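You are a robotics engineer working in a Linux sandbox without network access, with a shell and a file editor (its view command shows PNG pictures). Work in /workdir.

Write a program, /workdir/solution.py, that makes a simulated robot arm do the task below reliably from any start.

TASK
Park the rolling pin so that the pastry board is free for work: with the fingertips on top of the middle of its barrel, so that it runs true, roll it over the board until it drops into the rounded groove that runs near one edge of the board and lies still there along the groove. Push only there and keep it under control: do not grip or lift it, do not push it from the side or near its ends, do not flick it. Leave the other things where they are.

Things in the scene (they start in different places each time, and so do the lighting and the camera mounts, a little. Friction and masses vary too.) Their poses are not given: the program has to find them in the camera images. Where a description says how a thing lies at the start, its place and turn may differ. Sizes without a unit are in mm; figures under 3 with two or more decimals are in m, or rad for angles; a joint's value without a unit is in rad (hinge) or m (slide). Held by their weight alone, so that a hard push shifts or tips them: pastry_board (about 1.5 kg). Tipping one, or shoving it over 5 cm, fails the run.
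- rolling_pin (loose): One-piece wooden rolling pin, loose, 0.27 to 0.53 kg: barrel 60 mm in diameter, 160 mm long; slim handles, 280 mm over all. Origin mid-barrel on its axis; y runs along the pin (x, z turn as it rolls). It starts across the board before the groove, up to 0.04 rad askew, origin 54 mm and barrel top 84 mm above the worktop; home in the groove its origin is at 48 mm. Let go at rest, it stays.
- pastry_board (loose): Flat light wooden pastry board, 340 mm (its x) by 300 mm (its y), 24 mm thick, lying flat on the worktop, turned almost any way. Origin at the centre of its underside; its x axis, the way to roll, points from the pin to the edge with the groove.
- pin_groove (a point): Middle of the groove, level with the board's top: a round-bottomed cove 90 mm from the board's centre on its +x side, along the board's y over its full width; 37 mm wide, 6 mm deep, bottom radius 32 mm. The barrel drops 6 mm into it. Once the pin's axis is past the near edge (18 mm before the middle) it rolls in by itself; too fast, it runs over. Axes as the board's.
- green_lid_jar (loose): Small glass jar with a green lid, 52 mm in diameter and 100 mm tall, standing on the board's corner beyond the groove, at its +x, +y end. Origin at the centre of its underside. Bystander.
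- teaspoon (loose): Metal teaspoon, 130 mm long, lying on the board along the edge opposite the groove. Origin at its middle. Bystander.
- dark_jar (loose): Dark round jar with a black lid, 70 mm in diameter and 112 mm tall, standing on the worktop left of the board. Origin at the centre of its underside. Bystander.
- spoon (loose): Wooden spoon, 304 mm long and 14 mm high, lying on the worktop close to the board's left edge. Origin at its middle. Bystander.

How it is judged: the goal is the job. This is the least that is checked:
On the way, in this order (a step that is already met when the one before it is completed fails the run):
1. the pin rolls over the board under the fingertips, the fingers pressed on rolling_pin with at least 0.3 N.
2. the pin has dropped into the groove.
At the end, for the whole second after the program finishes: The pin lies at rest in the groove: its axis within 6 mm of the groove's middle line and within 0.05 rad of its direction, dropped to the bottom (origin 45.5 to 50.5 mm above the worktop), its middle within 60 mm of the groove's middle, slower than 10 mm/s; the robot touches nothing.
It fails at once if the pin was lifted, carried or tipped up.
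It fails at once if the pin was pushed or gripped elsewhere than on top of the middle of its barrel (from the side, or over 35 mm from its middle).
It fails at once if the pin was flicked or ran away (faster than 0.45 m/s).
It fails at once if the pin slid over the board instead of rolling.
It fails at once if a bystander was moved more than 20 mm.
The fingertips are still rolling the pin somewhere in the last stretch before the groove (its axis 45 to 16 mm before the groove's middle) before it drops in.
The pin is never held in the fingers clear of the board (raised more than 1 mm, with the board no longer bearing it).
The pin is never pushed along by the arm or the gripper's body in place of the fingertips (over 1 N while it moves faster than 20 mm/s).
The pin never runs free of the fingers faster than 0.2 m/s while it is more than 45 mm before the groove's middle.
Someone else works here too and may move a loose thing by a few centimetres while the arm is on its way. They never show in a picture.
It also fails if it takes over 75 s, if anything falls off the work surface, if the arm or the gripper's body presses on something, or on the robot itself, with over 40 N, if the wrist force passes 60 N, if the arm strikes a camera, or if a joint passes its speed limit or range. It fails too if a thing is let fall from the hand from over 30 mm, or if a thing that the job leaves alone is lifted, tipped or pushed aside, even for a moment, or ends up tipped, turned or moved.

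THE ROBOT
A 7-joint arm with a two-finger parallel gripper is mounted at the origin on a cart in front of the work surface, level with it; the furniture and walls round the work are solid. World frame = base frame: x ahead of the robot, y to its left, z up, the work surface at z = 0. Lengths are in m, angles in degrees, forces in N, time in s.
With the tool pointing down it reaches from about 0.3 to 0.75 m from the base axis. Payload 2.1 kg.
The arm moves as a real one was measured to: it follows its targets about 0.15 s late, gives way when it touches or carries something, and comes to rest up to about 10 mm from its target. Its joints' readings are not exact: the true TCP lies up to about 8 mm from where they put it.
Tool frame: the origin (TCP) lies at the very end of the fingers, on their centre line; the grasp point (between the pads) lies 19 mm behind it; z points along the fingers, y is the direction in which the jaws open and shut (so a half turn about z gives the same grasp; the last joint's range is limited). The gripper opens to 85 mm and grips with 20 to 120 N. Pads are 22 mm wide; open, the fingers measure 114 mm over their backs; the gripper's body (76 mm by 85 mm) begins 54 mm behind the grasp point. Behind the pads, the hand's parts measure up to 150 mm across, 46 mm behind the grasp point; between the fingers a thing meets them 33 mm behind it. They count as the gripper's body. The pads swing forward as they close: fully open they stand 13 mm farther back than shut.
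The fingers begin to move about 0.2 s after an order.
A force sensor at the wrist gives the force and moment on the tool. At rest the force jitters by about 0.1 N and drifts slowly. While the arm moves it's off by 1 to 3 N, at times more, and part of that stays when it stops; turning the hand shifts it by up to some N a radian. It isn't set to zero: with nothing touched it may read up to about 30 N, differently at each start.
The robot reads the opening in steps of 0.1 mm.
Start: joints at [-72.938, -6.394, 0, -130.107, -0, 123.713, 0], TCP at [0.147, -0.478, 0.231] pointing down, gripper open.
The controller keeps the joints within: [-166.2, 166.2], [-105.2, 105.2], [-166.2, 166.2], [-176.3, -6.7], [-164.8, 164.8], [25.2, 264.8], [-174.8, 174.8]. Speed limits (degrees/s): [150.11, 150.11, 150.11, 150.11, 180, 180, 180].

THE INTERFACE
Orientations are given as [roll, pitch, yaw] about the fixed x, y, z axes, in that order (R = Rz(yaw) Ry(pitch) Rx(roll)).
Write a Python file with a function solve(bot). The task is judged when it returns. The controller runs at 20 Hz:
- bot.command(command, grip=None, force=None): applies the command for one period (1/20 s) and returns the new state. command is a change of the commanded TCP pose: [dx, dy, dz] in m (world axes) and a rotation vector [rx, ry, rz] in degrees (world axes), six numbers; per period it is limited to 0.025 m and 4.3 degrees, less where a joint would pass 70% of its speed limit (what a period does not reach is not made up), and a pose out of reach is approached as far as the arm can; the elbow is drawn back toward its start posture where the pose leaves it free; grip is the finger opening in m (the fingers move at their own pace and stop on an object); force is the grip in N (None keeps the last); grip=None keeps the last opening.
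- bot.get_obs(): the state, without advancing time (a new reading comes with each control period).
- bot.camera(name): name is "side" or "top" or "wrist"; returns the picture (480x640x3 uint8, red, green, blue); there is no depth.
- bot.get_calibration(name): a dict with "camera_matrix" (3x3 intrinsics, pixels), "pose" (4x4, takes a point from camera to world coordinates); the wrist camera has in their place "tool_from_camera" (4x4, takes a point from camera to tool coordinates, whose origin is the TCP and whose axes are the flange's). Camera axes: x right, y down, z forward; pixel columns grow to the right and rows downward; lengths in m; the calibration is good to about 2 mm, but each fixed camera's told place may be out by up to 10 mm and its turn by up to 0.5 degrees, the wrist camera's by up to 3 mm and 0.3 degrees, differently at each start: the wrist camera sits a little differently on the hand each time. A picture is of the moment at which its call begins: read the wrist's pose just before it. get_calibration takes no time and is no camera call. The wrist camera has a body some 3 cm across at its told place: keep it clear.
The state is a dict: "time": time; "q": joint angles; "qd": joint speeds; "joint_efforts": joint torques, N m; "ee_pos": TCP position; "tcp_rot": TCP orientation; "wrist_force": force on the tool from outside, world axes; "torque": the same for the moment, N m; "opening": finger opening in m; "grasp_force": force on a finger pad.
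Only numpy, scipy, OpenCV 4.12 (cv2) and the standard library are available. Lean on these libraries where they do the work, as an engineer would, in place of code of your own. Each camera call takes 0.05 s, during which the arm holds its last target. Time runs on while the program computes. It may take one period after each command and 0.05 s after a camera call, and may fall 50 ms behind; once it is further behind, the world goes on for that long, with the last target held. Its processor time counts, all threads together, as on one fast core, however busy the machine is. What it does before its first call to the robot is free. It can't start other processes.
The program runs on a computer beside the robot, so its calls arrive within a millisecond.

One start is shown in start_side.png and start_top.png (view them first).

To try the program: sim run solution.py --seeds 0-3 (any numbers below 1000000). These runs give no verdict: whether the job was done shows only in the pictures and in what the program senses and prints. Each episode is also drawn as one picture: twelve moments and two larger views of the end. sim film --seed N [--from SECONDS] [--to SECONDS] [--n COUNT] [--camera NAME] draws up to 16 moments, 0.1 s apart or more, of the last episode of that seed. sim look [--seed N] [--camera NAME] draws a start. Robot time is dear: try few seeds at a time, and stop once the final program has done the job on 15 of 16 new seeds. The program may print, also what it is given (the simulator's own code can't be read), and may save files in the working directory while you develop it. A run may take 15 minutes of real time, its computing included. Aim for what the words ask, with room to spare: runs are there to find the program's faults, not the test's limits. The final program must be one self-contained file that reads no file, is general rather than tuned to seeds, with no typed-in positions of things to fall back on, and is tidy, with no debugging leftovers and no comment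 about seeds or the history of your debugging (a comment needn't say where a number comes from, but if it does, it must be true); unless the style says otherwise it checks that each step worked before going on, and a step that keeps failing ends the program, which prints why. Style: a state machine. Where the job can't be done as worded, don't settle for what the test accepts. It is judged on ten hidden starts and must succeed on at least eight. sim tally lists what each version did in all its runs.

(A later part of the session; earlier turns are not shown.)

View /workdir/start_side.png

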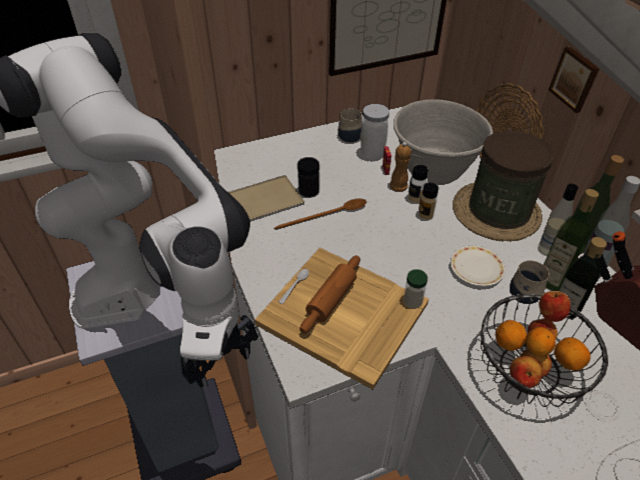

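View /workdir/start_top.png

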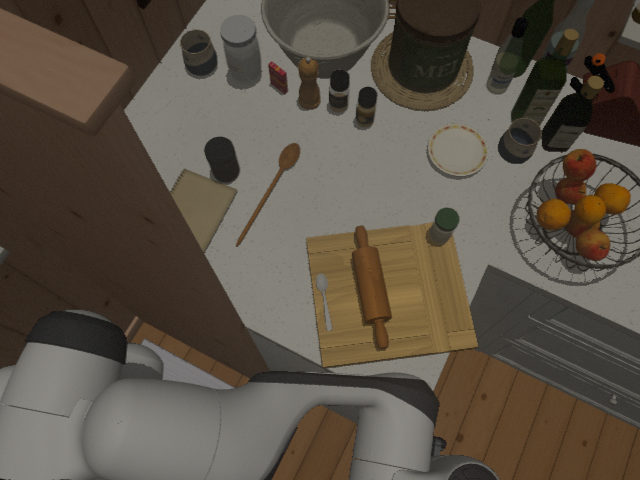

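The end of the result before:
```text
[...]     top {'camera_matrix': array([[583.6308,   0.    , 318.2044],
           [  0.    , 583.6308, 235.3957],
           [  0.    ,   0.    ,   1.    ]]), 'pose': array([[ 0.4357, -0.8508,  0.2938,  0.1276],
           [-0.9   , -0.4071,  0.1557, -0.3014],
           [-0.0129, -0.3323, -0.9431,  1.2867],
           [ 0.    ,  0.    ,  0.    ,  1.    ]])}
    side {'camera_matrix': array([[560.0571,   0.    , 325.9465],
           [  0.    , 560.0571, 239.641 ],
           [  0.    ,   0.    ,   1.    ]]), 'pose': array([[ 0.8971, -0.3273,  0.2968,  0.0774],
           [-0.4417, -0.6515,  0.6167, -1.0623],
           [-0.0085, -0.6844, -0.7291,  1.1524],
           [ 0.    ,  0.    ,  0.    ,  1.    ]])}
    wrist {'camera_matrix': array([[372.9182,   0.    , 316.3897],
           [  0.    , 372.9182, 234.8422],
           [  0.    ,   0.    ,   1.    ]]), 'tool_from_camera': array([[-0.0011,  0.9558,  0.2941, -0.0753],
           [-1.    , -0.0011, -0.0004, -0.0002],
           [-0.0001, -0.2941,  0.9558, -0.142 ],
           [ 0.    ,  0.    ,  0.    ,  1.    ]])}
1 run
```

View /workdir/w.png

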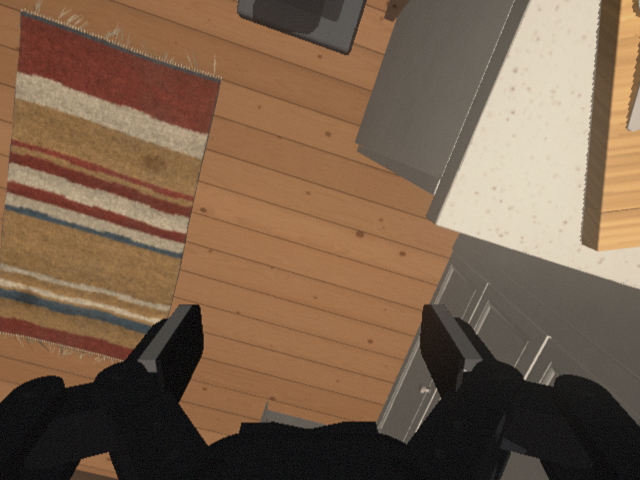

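```bash
cd /workdir; cat > col.py <<'E'
import cv2,numpy as np
rows=[]
for s in (1,2,5,6,7,8):
    I=cv2.imread(f'pics/look_{s}.png')[130:400,230:520]
    f=cv2.GaussianBlur(I.astype(np.float32),(0,0),0.7)+1
    b,g,r=cv2.split(f)
    a=np.log(r/g); c=np.log(g/b)
    cm=lambda x:cv2.applyColorMap(np.clip(x*255,0,255).astype(np.uint8),cv2.COLORMAP_TURBO)
    rows.append(np.vstack([I,cm(a/0.8),cm(c/1.2)]))
cv2.imwrite('m.png',np.hstack(rows))
E
python col.py
```

View /workdir/m.png

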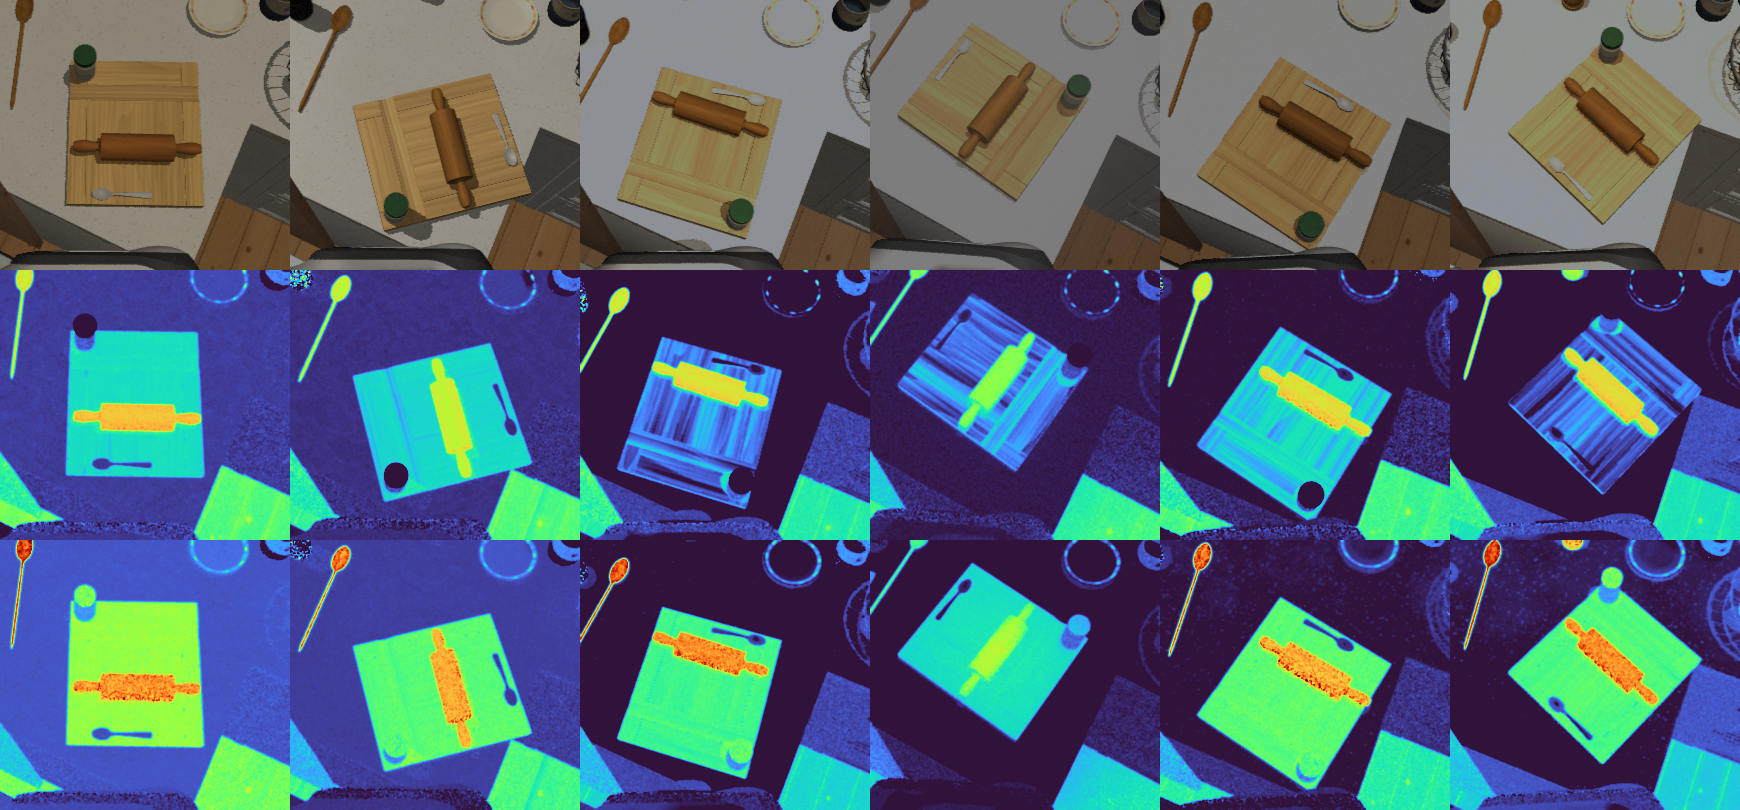

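```bash
cd /workdir; cat > probe1.py <<'E'
import numpy as np, cv2, pickle, time
from scipy.spatial.transform import Rotation as Rot
def rz(a):
    return Rot.from_euler('z',a).as_matrix()
def feats(img):
    f=np.log(cv2.GaussianBlur(img.astype(np.float32),(0,0),0.7)+2)
    return f[...,0]-f[...,1], f[...,1]-f[...,2]
def proj(K,T,P):
    c=(P-T[:3,3])@T[:3,:3]
    return c[...,:2]/c[...,2:]*K[0,0]+K[:2,2]
def samp(im,K,T,P):
    uv=proj(K,T,P).astype(np.float32)
    return cv2.remap(im,uv[...,0],uv[...,1],cv2.INTER_LINEAR,borderMode=cv2.BORDER_REPLICATE)
def grid(c,yaw,hx,hy,st):
    X,Y=np.meshgrid(np.arange(-hx,hx+st/2,st),np.arange(-hy,hy+st/2,st))
    return np.stack([X,Y,0*X],-1)@rz(yaw).T+c
def coarse(img,K,T):
    red,yel=feats(img)
    G=grid(np.array([.5,0,.024]),0,.5,.8,.005); Y=samp(yel,K,T,G)
    best=(-1,)
    for a in np.radians(np.arange(0,180,3)):
        g=grid(np.zeros(3),-a,.26,.26,.005)
        d=np.maximum(abs(g[...,0])-.17,abs(g[...,1])-.15)
        t=((d<0)&(d>-.03))/((d<0)&(d>-.03)).sum()-((d>0)&(d<.03))/((d>0)&(d<.03)).sum()
        m=cv2.filter2D(Y,-1,t.astype(np.float32))
        _,v,_,l=cv2.minMaxLoc(m)
        if v>best[0]: best=(v,G[l[1],l[0]],a)
    v,c,a=best
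    gs=[np.percentile(samp(red,K,T,grid(c+rz(b)@[.135,.115,.1],b,.04,.04,.004)),10) for b in (a,a+np.pi)]
    a=a+np.pi*np.argmin(gs)
    G=grid(c+[0,0,.03],a,.2,.2,.003); R=samp(red,K,T,G)
    g=grid(np.zeros(3),0,.048,.099,.003); t=(abs(g[...,0])<.03)&(abs(g[...,1])<.08)
    m=cv2.filter2D(R,-1,(t/t.sum()-~t/(~t).sum()).astype(np.float32))
    _,w,_,l=cv2.minMaxLoc(m)
    return c,a,G[l[1],l[0]],v,w,gs
def solve(bot):
    np.set_printoptions(precision=4,suppress=True)
    cal=bot.get_calibration('top'); im=bot.camera('top')
    c,a,p,v,w,gs=coarse(im,cal['camera_matrix'],cal['pose']); print(c,a,p,v,w,gs)
    D={'top':(cal,im),'coarse':(c,a,p),'w':[], 'wc':bot.get_calibration('wrist')}; L=[]
    o=bot.get_obs(); S={'p':o['ee_pos'].copy(),'R':Rot.from_euler('xyz',o['tcp_rot'],degrees=True)}
    def step(p,R,grip=None):
        o=bot.command(np.r_[p-S['p'],(R*S['R'].inv()).as_rotvec(degrees=True)],grip=grip); S['p']=p;S['R']=R
        L.append(np.r_[o['time'],p,o['ee_pos'],o['wrist_force'],o['torque'],o['tcp_rot'],o['q']]); return o
    def move(p,R,T,grip=None,hold=10):
        p0,R0=S['p'],S['R']; rv=(R*R0.inv()).as_rotvec(); n=int(T*20)
        for i in range(1,n+1):
            s=(1-np.cos(np.pi*i/n))/2; step(p0+s*(p-p0),Rot.from_rotvec(s*rv)*R0,grip)
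        for i in range(hold): o=step(p,R,grip)
    def pic():
        o=bot.get_obs(); D['w'].append((o,bot.camera('wrist'))); print(o['time'],o['ee_pos']-S['p'],o['tcp_rot'],o['wrist_force'],o['opening'])
    az=np.arctan2(c[1],c[0]); yaw=az+(a-az+np.pi/2)%np.pi-np.pi/2
    R=Rot.from_euler('xyz',[np.pi,0,yaw]); ex=rz(yaw)[:,0]
    move(np.r_[(c-.04*ex)[:2],.28],R,3); pic()
    move(np.r_[p[:2],.125],R,1.5,grip=.03); pic()
    move(np.r_[p[:2],.105],R,.6); pic()
    bx=rz(a)[:,0]
    move(S['p']+.044*bx,R,1.2); pic()
    move(S['p']-.005*bx,R,.5); pic()
    D['L']=np.array(L)
    pickle.dump(D,open('d/p1_%d.pkl'%(abs(c[0]*1e3)*1000+abs(c[1]*1e3)),'wb'))
E
python - <<'E'
import pickle,cv2,numpy as np,time
from probe1 import *
cal=pickle.load(open('d/p0.pkl','rb'))['top'][0]
for s in range(1,9):
    t=time.time();r=coarse(cv2.imread(f'pics/look_{s}.png')[...,::-1],cal['camera_matrix'],cal['pose']);print(s,r[0].round(3),round(np.degrees(r[1])),((r[2]-r[0])@rz(r[1])).round(3),np.round(r[3:5],2),np.round(r[5],2),round(time.time()-t,2))
E
```

```text
1 [ 0.995 -0.535  0.024] 318 [0.199 0.199 0.03 ] [0.97 0.27] [0.07 0.07] 0.82
2 [ 0.995 -0.535  0.024] 138 [-0.092 -0.044  0.03 ] [0.97 0.28] [0.05 0.27] 1.05
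3 [ 0.975 -0.595  0.024] 129 [0.112 0.145 0.03 ] [0.76 0.26] [0.09 0.38] 1.19
4 [ 0.99  -0.535  0.024] 138 [-0.071 -0.062  0.03 ] [0.86 0.3 ] [0.09 0.26] 1.24
5 [ 0.99  -0.54   0.024] 138 [-0.068 -0.05   0.03 ] [0.84 0.31] [0.06 0.28] 1.27
6 [ 0.975 -0.58   0.024] 129 [-0.053 -0.068  0.03 ] [0.38 0.28] [0.03 0.27] 1.1
7 [ 0.985 -0.49   0.024] 132 [-0.125 -0.086  0.03 ] [0.97 0.31] [0.02 0.19] 1.23
8 [ 0.995 -0.505  0.024] 138 [-0.089 -0.062  0.03 ] [1.06 0.31] [0.07 0.32] 0.86
```

```bash
cd /workdir; python - <<'E'
s=open('probe1.py').read()
s=s.replace("G=grid(np.array([.5,0,.024]),0,.5,.8,.005); Y=samp(yel,K,T,G)","G=grid(np.array([.5,0,.024]),0,.5,.8,.008); Y=np.clip(samp(yel,K,T,G),0,.7); ok=np.hypot(G[...,0],G[...,1])<.8")
s=s.replace("-a,.26,.26,.005","-a,.264,.264,.008").replace("m=cv2.filter2D(Y,-1,t.astype(np.float32))","m=cv2.filter2D(Y,-1,t.astype(np.float32))*ok")
open('probe1.py','w').write(s)
E
python - <<'E'
import pickle,cv2,numpy as np,time
from probe1 import *
cal=pickle.load(open('d/p0.pkl','rb'))['top'][0]
for s in range(1,9):
    t=time.time();r=coarse(cv2.imread(f'pics/look_{s}.png')[...,::-1],cal['camera_matrix'],cal['pose']);print(s,r[0].round(3),round(np.degrees(r[1])),((r[2]-r[0])@rz(r[1])).round(3),np.round(r[3:5],2),np.round(r[5],2),round(time.time()-t,2))
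E
```

```text
1 [ 0.512 -0.208  0.024] 24 [-0.047 -0.008  0.03 ] [0.37 0.22] [-0.49  0.05] 0.66
2 [ 0.488 -0.264  0.024] 129 [-0.017  0.004  0.03 ] [0.33 0.16] [-0.49  0.03] 0.74
3 [ 0.496 -0.24   0.024] 273 [-0.062 -0.002  0.03 ] [0.29 0.18] [ 0.03 -0.49] 0.69
4 [ 0.496 -0.24   0.024] 129 [-0.02  -0.011  0.03 ] [0.37 0.25] [-0.51 -0.02] 0.55
5 [ 0.464 -0.2    0.024] 189 [-0.068 -0.002  0.03 ] [0.34 0.28] [-0.02 -0.47] 0.46
6 [ 0.552 -0.16   0.024] 261 [0.025 0.001 0.03 ] [0.28 0.2 ] [ 0.01 -0.25] 0.48
7 [ 0.472 -0.232  0.024] 171 [-0.053  0.07   0.03 ] [0.43 0.19] [-0.53 -0.  ] 0.53
8 [ 0.544 -0.248  0.024] 342 [ 0.007 -0.005  0.03 ] [0.37 0.3 ] [ 0.   -0.45] 0.56
```

```bash
cd /workdir; sed -i 's/R=samp(red,K,T,G)$/R=samp(red,K,T,G); R=np.maximum(R,np.median(R[20:-20,20:-20]))/' probe1.py
python - <<'E'
import pickle,cv2,numpy as np,time
from probe1 import *
cal=pickle.load(open('d/p0.pkl','rb'))['top'][0]
for s in range(1,9):
    t=time.time();r=coarse(cv2.imread(f'pics/look_{s}.png')[...,::-1],cal['camera_matrix'],cal['pose']);print(s,r[0].round(3),round(np.degrees(r[1])),((r[2]-r[0])@rz(r[1])).round(3),np.round(r[3:5],2),np.round(r[5],2),round(time.time()-t,2))
E
sim run probe1.py --seeds 5-7; ls d
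python - <<'E'
import pickle,glob,cv2,numpy as np
rows=[np.hstack([w[1] for w in pickle.load(open(f,'rb'))['w'][:4:1]])[:,np.r_[0:1280,1920:2560]] for f in sorted(glob.glob('d/p1_*'))]
cv2.imwrite('m.png',np.vstack(rows)[...,::-1])
E
```

View /workdir/m.png

```text
1 [ 0.512 -0.208  0.024] 24 [-0.047 -0.008  0.03 ] [0.37 0.22] [-0.49  0.05] 0.54
2 [ 0.488 -0.264  0.024] 129 [-0.017  0.004  0.03 ] [0.33 0.16] [-0.49  0.03] 0.56
3 [ 0.496 -0.24   0.024] 273 [-0.062 -0.002  0.03 ] [0.29 0.17] [ 0.03 -0.49] 0.56
4 [ 0.496 -0.24   0.024] 129 [-0.02  -0.011  0.03 ] [0.37 0.22] [-0.51 -0.02] 0.56
5 [ 0.464 -0.2    0.024] 189 [-0.068 -0.002  0.03 ] [0.34 0.27] [-0.02 -0.47] 0.52
6 [ 0.552 -0.16   0.024] 261 [0.025 0.001 0.03 ] [0.28 0.18] [ 0.01 -0.25] 0.52
7 [ 0.472 -0.232  0.024] 171 [-0.05   0.013  0.03 ] [0.43 0.18] [-0.53 -0.  ] 0.6
8 [ 0.544 -0.248  0.024] 342 [ 0.007 -0.005  0.03 ] [0.37 0.29] [ 0.   -0.45] 0.72
seed 5: stopped at 2.81 s: the arm or the gripper's body pressed on something with over 40 N (arm wrist1 on partition_c0) (2.81 s, 0.28 s of it while the program computed)
  peaks (forces smoothed over 0.04 s; joint_speed as a share of its limit): {'wrist_N': 4.58, 'joint_speed': 0.13}
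  printed:
    [ 0.488 -0.208  0.024] 3.246312408709453 [ 0.5608 -0.1923  0.054 ] 0.40814271569252014 0.2668243646621704 [np.float32(-0.021034257), np.float32(-0.47032243)]
seed 6: stopped at 2.05 s: the arm or the gripper's body pressed on something with over 40 N (arm wrist1 on partition_c0) (2.05 s, 0.17 s of it while the program computed)
  peaks (forces smoothed over 0.04 s; joint_speed as a share of its limit): {'wrist_N': 6.77, 'joint_speed': 0.25}
  printed:
    [ 0.568 -0.176  0.024] 4.60766922526503 [ 0.567 -0.195  0.054] 0.3078674376010895 0.17761720716953278 [np.float32(0.008651137), np.float32(-0.25312728)]
seed 7: ran (11.12 s, 0.23 s of it while the program computed)
  peaks (forces smoothed over 0.04 s; joint_speed as a share of its limit): {'wrist_N': 2.51, 'joint_speed': 0.19}
  printed:
    [ 0.48  -0.248  0.024] 2.9321531433504737 [ 0.5291 -0.2717  0.054 ] 0.41659972071647644 0.18231640756130219 [np.float32(-0.52669686), np.float32(-0.002189748)]
    3.775 [ 0.0003 -0.0111 -0.0066] [-179.9127   -0.5458  -13.1781] [ 1.2225 -6.5576  0.6217] 0.085386
    5.825 [-0.0038  0.0043  0.0005] [-178.9429    0.4383  -11.4147] [ 1.1029 -6.3983  0.8431] 0.030058
    6.975 [-0.0054  0.0032  0.0042] [-179.1104    0.7787  -11.5066] [ 1.3241 -6.4603  1.2431] 0.030058
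    8.725 [ 0.     -0.0006 -0.0034] [-179.8296    1.3702  -12.4477] [ 1.6278 -6.538   0.8699] 0.030058
    9.775 [-0.0033  0.0007 -0.0031] [-179.9996    1.15    -12.3066] [ 1.3114 -6.3913  0.7435] 0.030058
seed 5 drawn, picture: /workdir/pics/film_4_5.png
seed 6 drawn, picture: /workdir/pics/film_4_6.png
seed 7 drawn, picture: /workdir/pics/film_4_7.png
3 run
p0.pkl
p1_480248.pkl
```

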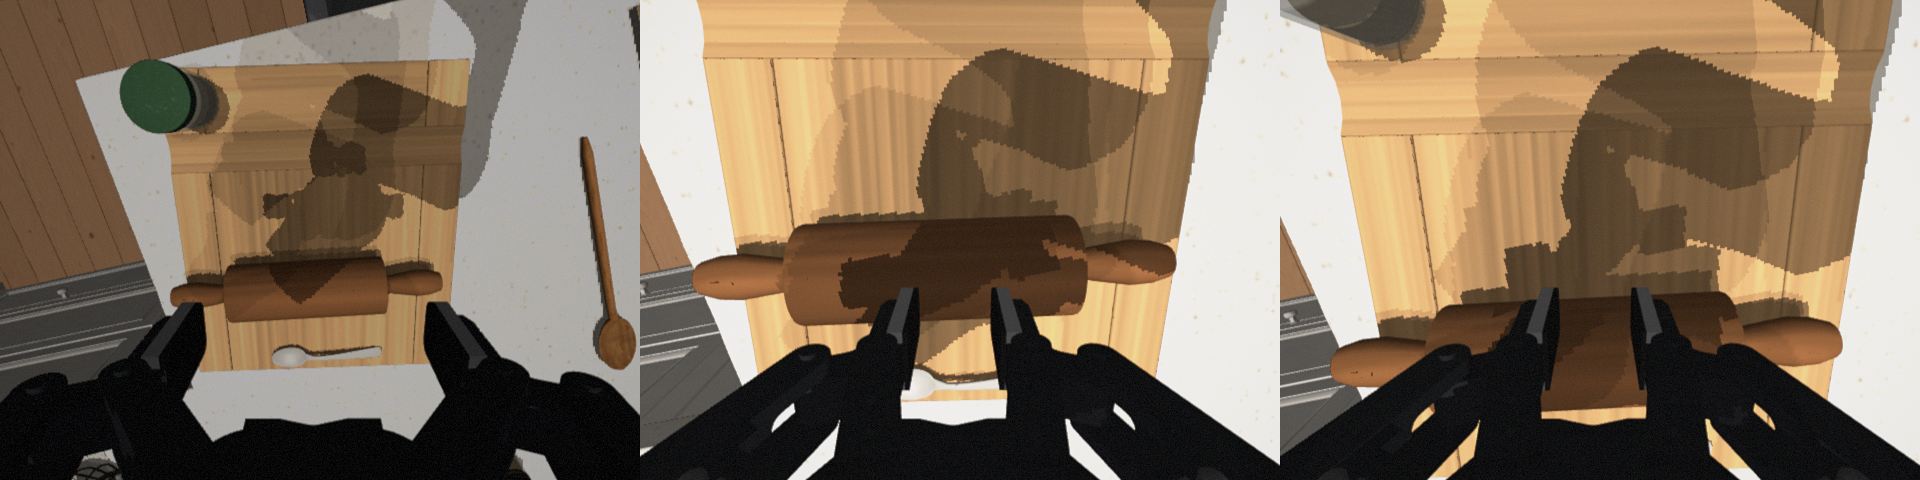

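View /workdir/pics/film_4_5.png

View /workdir/pics/film_4_7.png

View /workdir/pics/film_4_6.png

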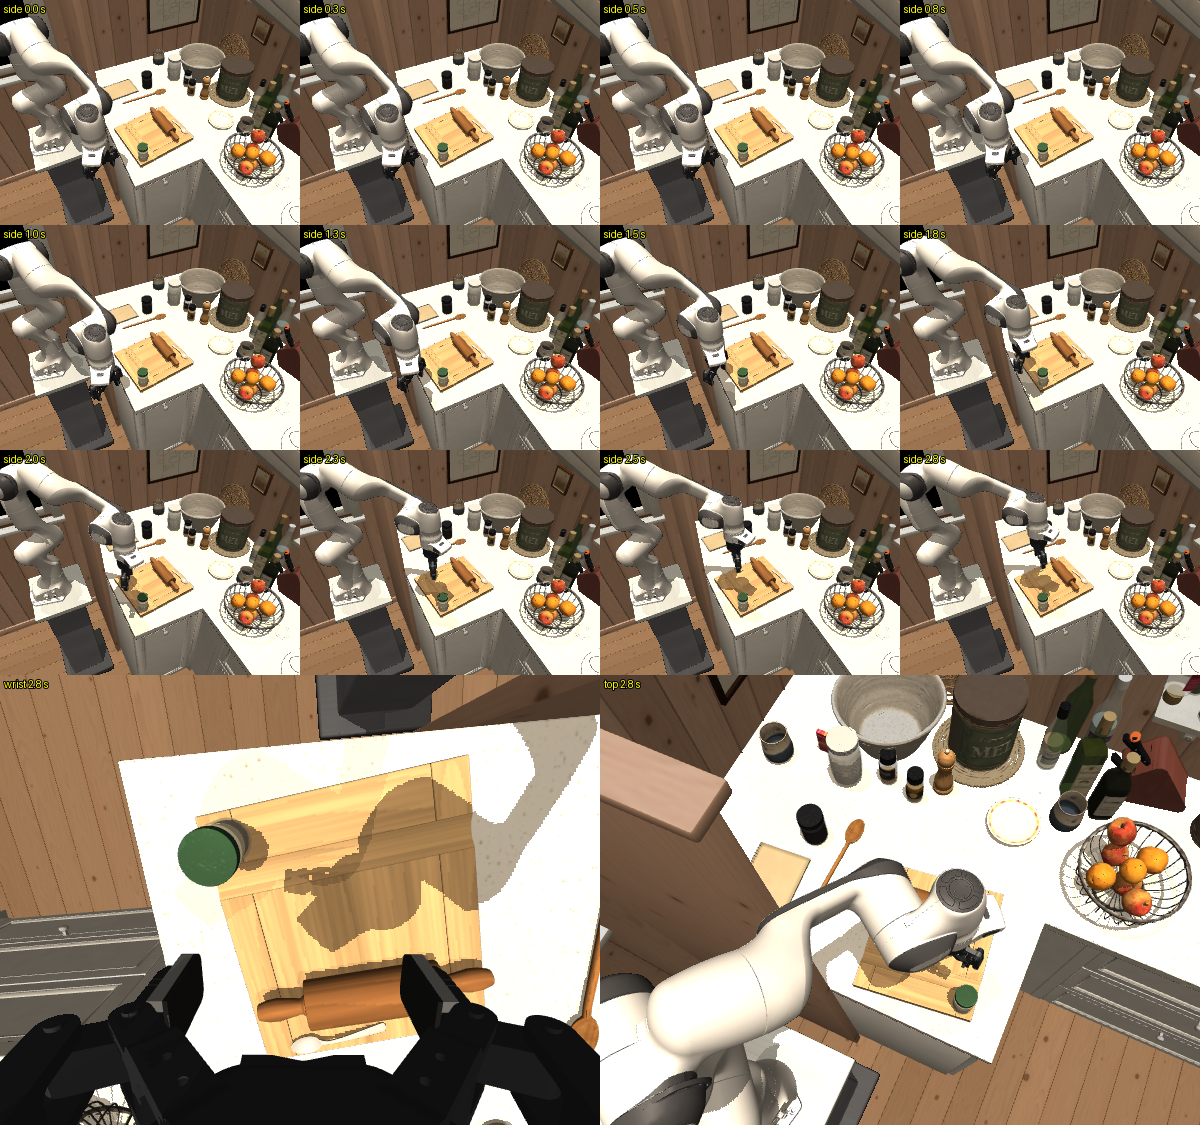

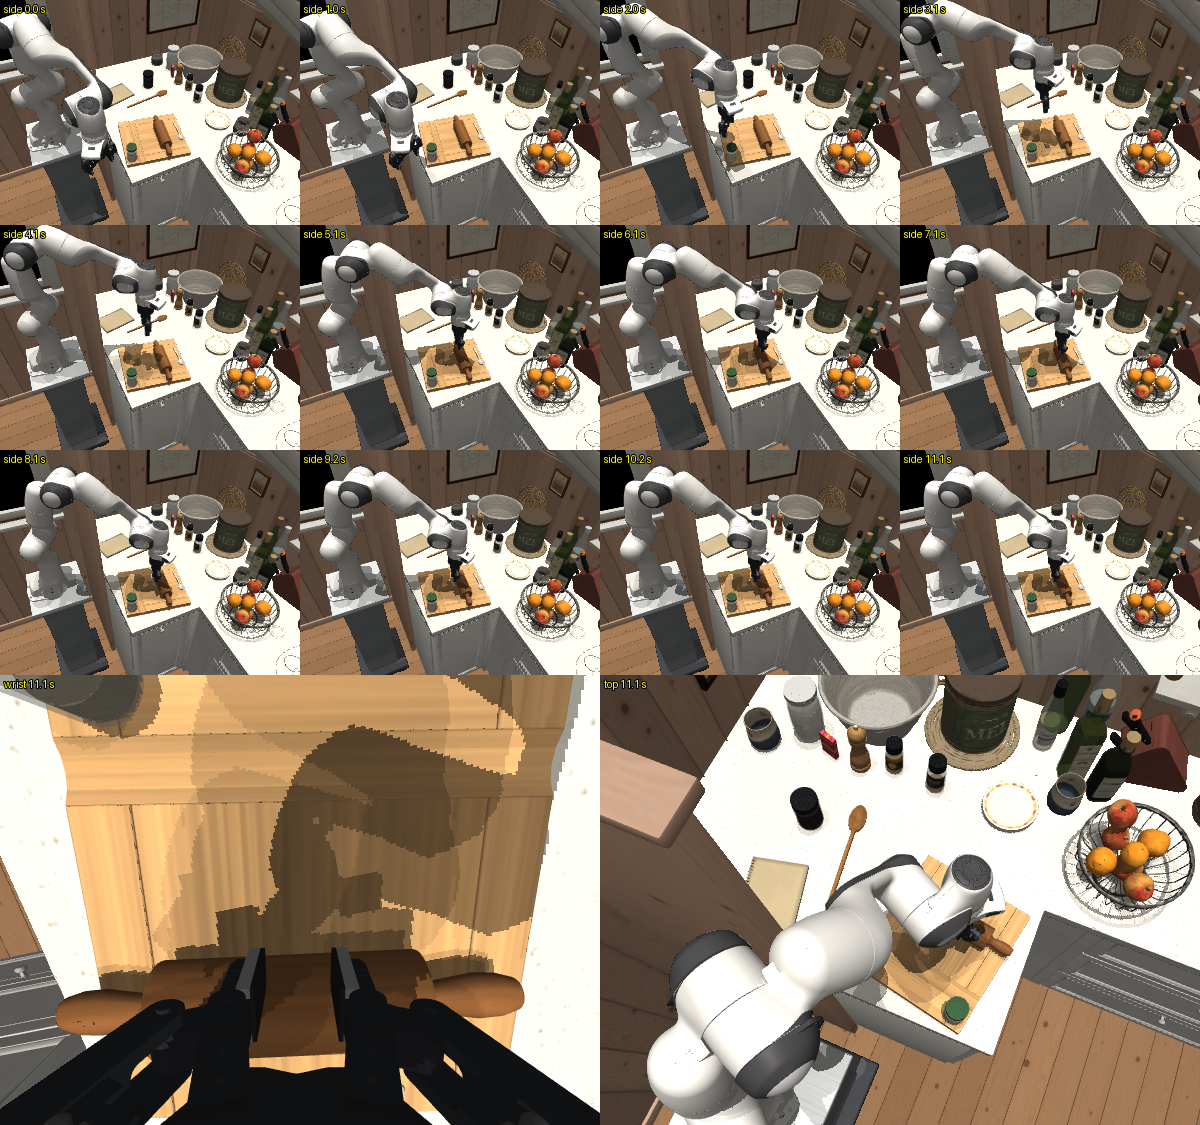

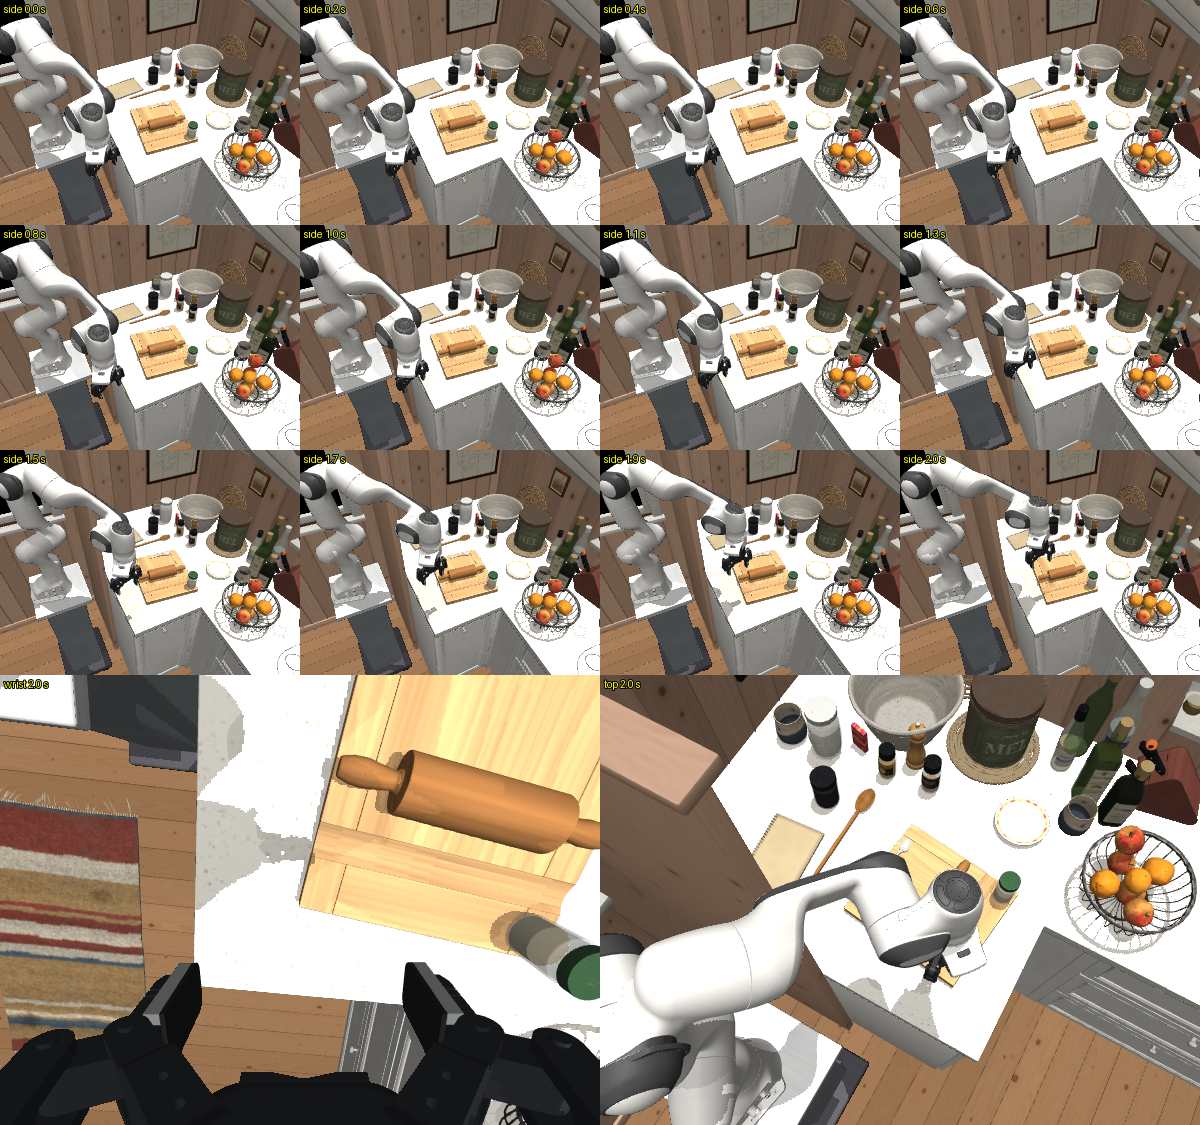

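```bash
cd /workdir; python - <<'E'
import pickle,cv2,numpy as np
D=pickle.load(open('d/p0.pkl','rb'))
g=lambda n:cv2.resize((255*(D[n][1][:,:400]/255.)**0.55).astype(np.uint8),None,fx=2.4,fy=2.4,interpolation=cv2.INTER_CUBIC)
cv2.imwrite('m.png',np.hstack([g('top'),g('side')])[...,::-1])
E
```

View /workdir/m.png

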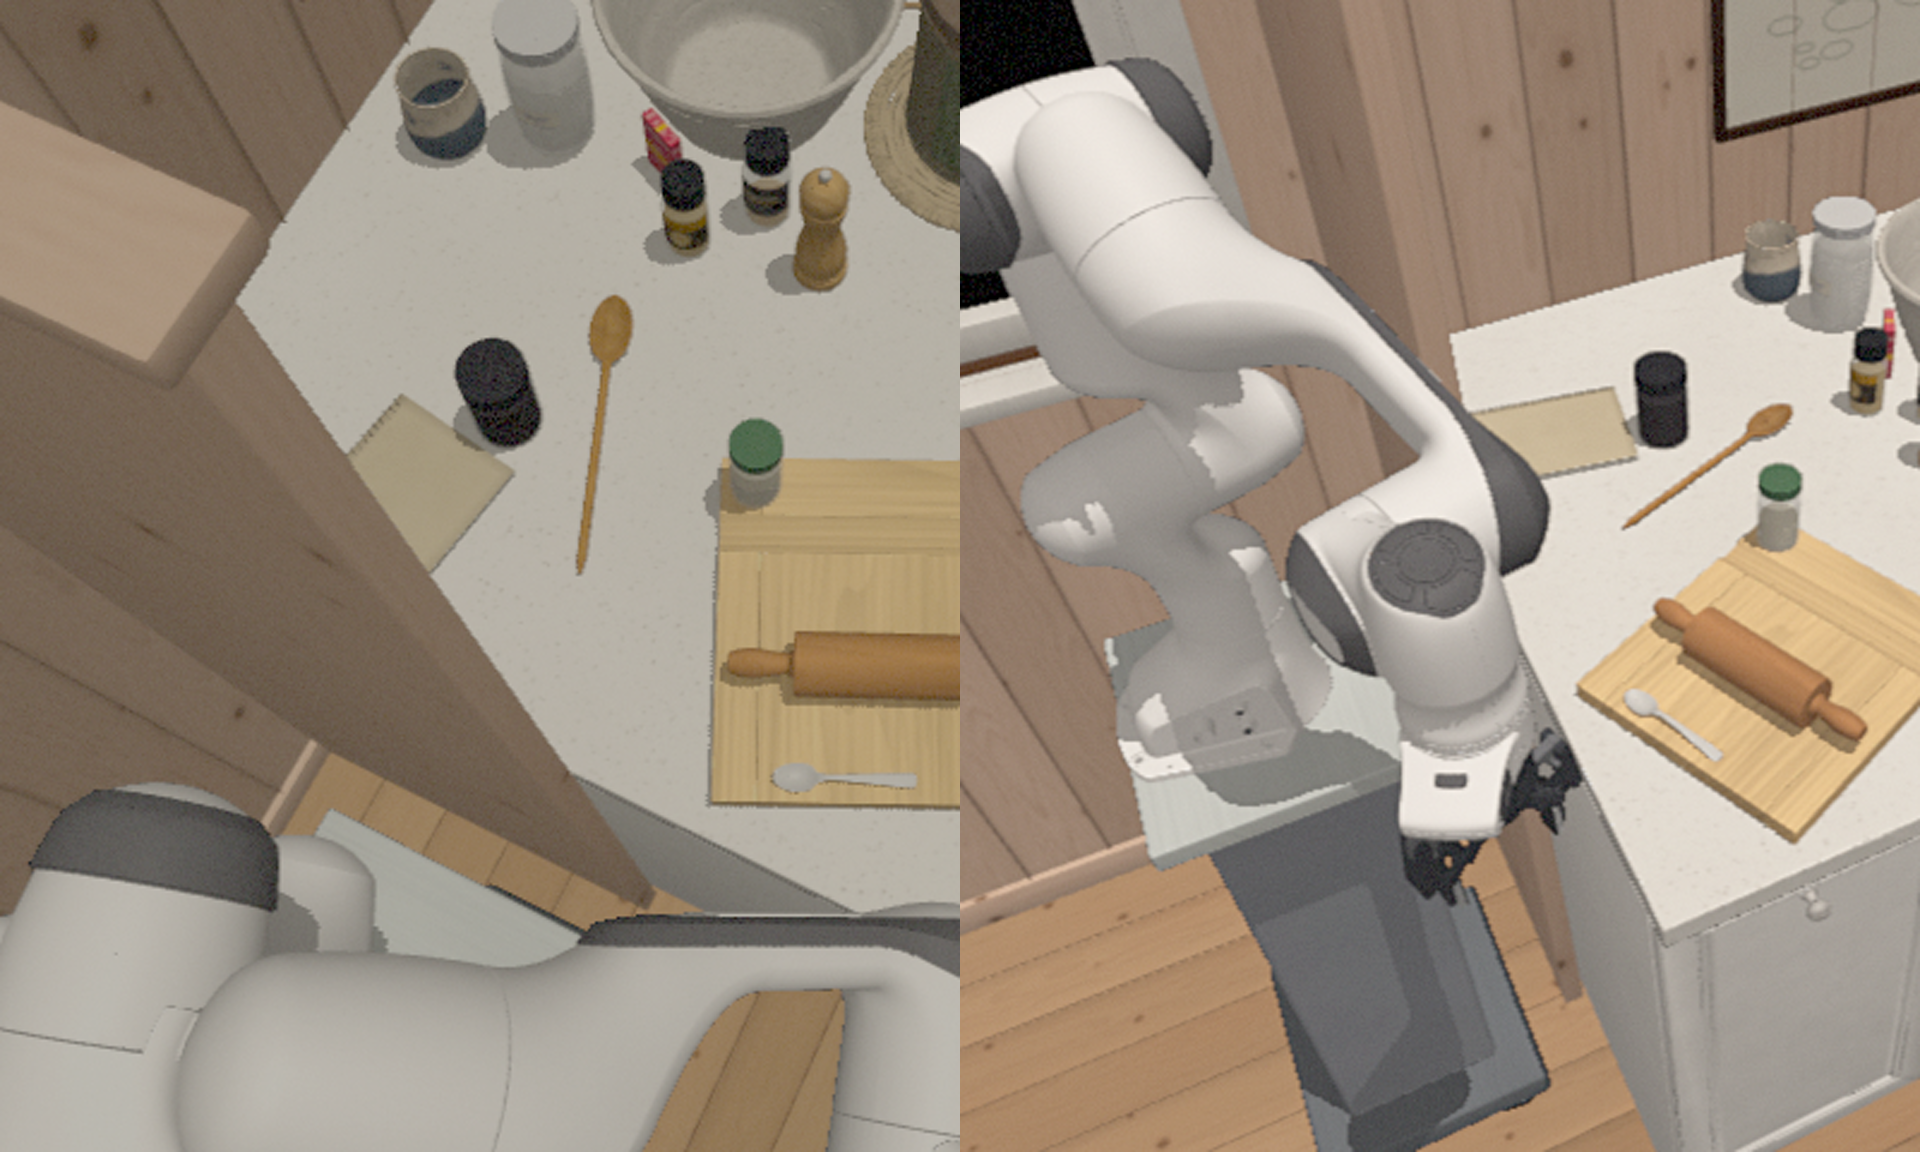

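```bash
cd /workdir; cat > geo.py <<'E'
import pickle,cv2,numpy as np
from scipy.spatial.transform import Rotation as Rot
np.set_printoptions(precision=3,suppress=True,linewidth=200)
D=pickle.load(open('d/p0.pkl','rb'))
def ray(n,u,v):
    c=D[n][0]
    if n=='side':u-=960
    return c['pose'][:3,3], c['pose'][:3,:3]@np.linalg.solve(c['camera_matrix'],[u/2.4,v/2.4,1])
def x(a,b):
    (o,d),(p,e)=a,b; t=np.linalg.solve(np.c_[d[:2],-e[:2]],(p-o)[:2]); return o+t[0]*d,p+t[1]*e
for a,b in [((175,385),(1255,0)),((640,900),(1565,1000)),((240,305),(1325,0)),((655,890),(1582,995)),((570,772),(1400,240)),((150,362),(1255,0)),((250,215),(1325,0)),((400,640),(1380,400))]:
    print(x(ray('top',*a),ray('side',*b)))
for n,u,v in [('top',570,772),('top',850,910),('side',1452,335),('side',1665,932),('top',238,298)]:
    o,d=ray(n,u,v); print(o-d*o[2]/d[2])
def fk(q):
    a=[0,0,0,.0825,-.0825,0,.088];d=[.333,0,.316,0,.384,0,0];al=np.radians([0,-90,90,90,-90,90,90]);T=np.eye(4);o=[]
    for i in range(7):
        A=np.eye(4);A[:3,:3]=Rot.from_euler('XZ',[al[i],q[i]]).as_matrix();A[:3,3]=[a[i],-d[i]*np.sin(al[i]),d[i]*np.cos(al[i])];T=T@A;o.append(T)
    return o
L=pickle.load(open('d/p1_480248.pkl','rb'))['L']
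for r in L[::6]:
    F=fk(np.radians(r[-7:])); print(r[0].round(2),r[4:7],r[-7:].round(0),F[3][:3,3],F[4][:3,3],F[6][:3,3])
E
python geo.py
```

```text
(array([ 0.17 , -0.189,  1.116]), array([ 0.17 , -0.189,  0.794]))
(array([ 0.252,  0.029, -1.16 ]), array([ 0.252,  0.029, -1.044]))
(array([ 0.223, -0.115,  0.998]), array([ 0.223, -0.115,  0.754]))
(array([ 0.281,  0.019, -1.205]), array([ 0.281,  0.019, -1.034]))
(array([ 0.246, -0.06 ,  0.2  ]), array([ 0.246, -0.06 ,  0.527]))
(array([ 0.17 , -0.188,  1.121]), array([ 0.17 , -0.188,  0.794]))
(array([ 0.217, -0.149,  1.065]), array([ 0.217, -0.149,  0.769]))
(array([ 0.187, -0.14 ,  0.865]), array([ 0.187, -0.14 ,  0.435]))
[ 0.268 -0.016  0.   ]
[ 0.267 -0.301  0.   ]
[0.385 0.516 0.   ]
[ 0.278 -0.468  0.   ]
[0.558 0.538 0.   ]
0.32 [ 0.147 -0.478  0.231] [ -73.   -6.    0. -130.    0.  124.    0.] [ 0.014 -0.044  0.656] [ 0.121 -0.394  0.512] [ 0.147 -0.478  0.512]
0.62 [ 0.149 -0.477  0.231] [ -73.   -6.    0. -130.   -0.  124.   -0.] [ 0.014 -0.044  0.656] [ 0.123 -0.393  0.512] [ 0.149 -0.477  0.512]
0.92 [ 0.169 -0.468  0.23 ] [ -71.   -7.    1. -131.   -0.  124.   -0.] [ 0.016 -0.042  0.656] [ 0.14  -0.385  0.511] [ 0.17  -0.468  0.511]
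1.23 [ 0.199 -0.446  0.236] [ -69.   -9.    3. -132.    0.  123.   -2.] [ 0.016 -0.029  0.658] [ 0.165 -0.364  0.516] [ 0.201 -0.444  0.516]
1.52 [ 0.238 -0.414  0.243] [ -65.  -11.    5. -134.    0.  123.   -4.] [ 0.015 -0.014  0.659] [ 0.197 -0.334  0.523] [ 0.241 -0.411  0.523]
1.82 [ 0.283 -0.377  0.25 ] [ -61.  -13.    8. -134.    1.  122.   -7.] [ 0.015 -0.003  0.659] [ 0.234 -0.302  0.53 ] [ 0.286 -0.373  0.531]
2.12 [ 0.328 -0.337  0.256] [ -56.  -14.   10. -134.    2.  121.   -9.] [0.015 0.004 0.659] [ 0.269 -0.268  0.536] [ 0.329 -0.332  0.537]
2.42 [ 0.369 -0.301  0.266] [ -51.  -14.   12. -132.    2.  120.  -12.] [0.016 0.008 0.659] [ 0.301 -0.236  0.544] [ 0.368 -0.294  0.546]
2.72 [ 0.402 -0.271  0.274] [ -47.  -13.   13. -131.    2.  120.  -14.] [0.019 0.007 0.659] [ 0.327 -0.211  0.552] [ 0.399 -0.262  0.554]
3.02 [ 0.423 -0.263  0.274] [ -45.  -10.   13. -128.    2.  119.  -17.] [ 0.03  -0.003  0.658] [ 0.347 -0.21   0.553] [ 0.42  -0.258  0.555]
3.32 [ 0.439 -0.254  0.274] [ -43.   -8.   13. -126.    2.  118.  -18.] [ 0.037 -0.01   0.657] [ 0.362 -0.206  0.553] [ 0.437 -0.252  0.554]
3.62 [ 0.441 -0.252  0.274] [ -42.   -8.   11. -125.    2.  118.  -18.] [ 0.038 -0.011  0.657] [ 0.363 -0.205  0.553] [ 0.438 -0.251  0.554]
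3.98 [ 0.442 -0.25   0.273] [ -40.   -8.   10. -125.    2.  118.  -18.] [ 0.037 -0.012  0.657] [ 0.364 -0.205  0.553] [ 0.439 -0.25   0.554]
4.28 [ 0.444 -0.245  0.266] [ -39.   -7.   10. -125.    2.  118.  -18.] [ 0.041 -0.015  0.657] [ 0.368 -0.203  0.547] [ 0.444 -0.248  0.546]
4.58 [ 0.464 -0.243  0.227] [ -38.   -2.   10. -125.    1.  123.  -17.] [ 0.065 -0.033  0.651] [ 0.387 -0.206  0.508] [ 0.464 -0.248  0.507]
4.88 [ 0.491 -0.254  0.178] [ -37.    6.    9. -123.    0.  128.  -16.] [ 0.101 -0.059  0.638] [ 0.413 -0.219  0.46 ] [ 0.491 -0.26   0.459]
5.18 [ 0.513 -0.262  0.139] [ -35.   14.    8. -119.   -1.  132.  -15.] [ 0.133 -0.079  0.621] [ 0.436 -0.229  0.421] [ 0.514 -0.268  0.42 ]
5.48 [ 0.524 -0.266  0.124] [ -34.   17.    7. -117.   -1.  133.  -15.] [ 0.146 -0.087  0.612] [ 0.447 -0.234  0.406] [ 0.525 -0.273  0.405]
5.78 [ 0.525 -0.267  0.126] [ -33.   17.    6. -117.   -1.  133.  -15.] [ 0.147 -0.086  0.612] [ 0.448 -0.234  0.407] [ 0.526 -0.273  0.406]
6.12 [ 0.525 -0.268  0.125] [ -33.   17.    6. -117.   -1.  133.  -15.] [ 0.147 -0.085  0.612] [ 0.448 -0.234  0.407] [ 0.527 -0.273  0.405]
6.42 [ 0.525 -0.268  0.112] [ -32.   18.    5. -117.   -1.  134.  -15.] [ 0.153 -0.088  0.608] [ 0.449 -0.234  0.395] [ 0.528 -0.273  0.393]
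6.72 [ 0.524 -0.268  0.109] [ -32.   18.    5. -117.   -1.  135.  -15.] [ 0.154 -0.088  0.607] [ 0.448 -0.234  0.391] [ 0.527 -0.273  0.389]
7.08 [ 0.524 -0.269  0.109] [ -32.   18.    5. -117.   -1.  135.  -15.] [ 0.154 -0.088  0.607] [ 0.448 -0.234  0.391] [ 0.526 -0.274  0.39 ]
7.38 [ 0.522 -0.27   0.108] [ -32.   18.    4. -117.   -1.  135.  -15.] [ 0.154 -0.088  0.607] [ 0.447 -0.235  0.39 ] [ 0.525 -0.274  0.389]
7.68 [ 0.513 -0.268  0.101] [ -31.   18.    4. -119.   -1.  135.  -15.] [ 0.153 -0.087  0.608] [ 0.441 -0.233  0.384] [ 0.519 -0.273  0.382]
7.98 [ 0.499 -0.266  0.1  ] [ -31.   16.    3. -122.   -1.  136.  -15.] [ 0.146 -0.083  0.613] [ 0.428 -0.23   0.383] [ 0.506 -0.27   0.38 ]
8.28 [ 0.487 -0.263  0.101] [ -31.   14.    3. -124.   -1.  137.  -15.] [ 0.138 -0.078  0.619] [ 0.416 -0.226  0.384] [ 0.494 -0.266  0.382]
8.57 [ 0.486 -0.263  0.102] [ -31.   14.    3. -125.   -1.  138.  -15.] [ 0.137 -0.078  0.619] [ 0.414 -0.225  0.384] [ 0.492 -0.266  0.382]
8.93 [ 0.486 -0.263  0.102] [ -31.   14.    2. -125.   -1.  138.  -15.] [ 0.137 -0.077  0.619] [ 0.414 -0.225  0.384] [ 0.493 -0.265  0.382]
9.22 [ 0.487 -0.263  0.102] [ -31.   14.    2. -125.   -1.  138.  -15.] [ 0.137 -0.077  0.619] [ 0.415 -0.224  0.384] [ 0.493 -0.265  0.382]
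9.52 [ 0.488 -0.263  0.102] [ -30.   14.    2. -125.   -1.  138.  -15.] [ 0.137 -0.077  0.619] [ 0.415 -0.224  0.384] [ 0.493 -0.264  0.382]
```

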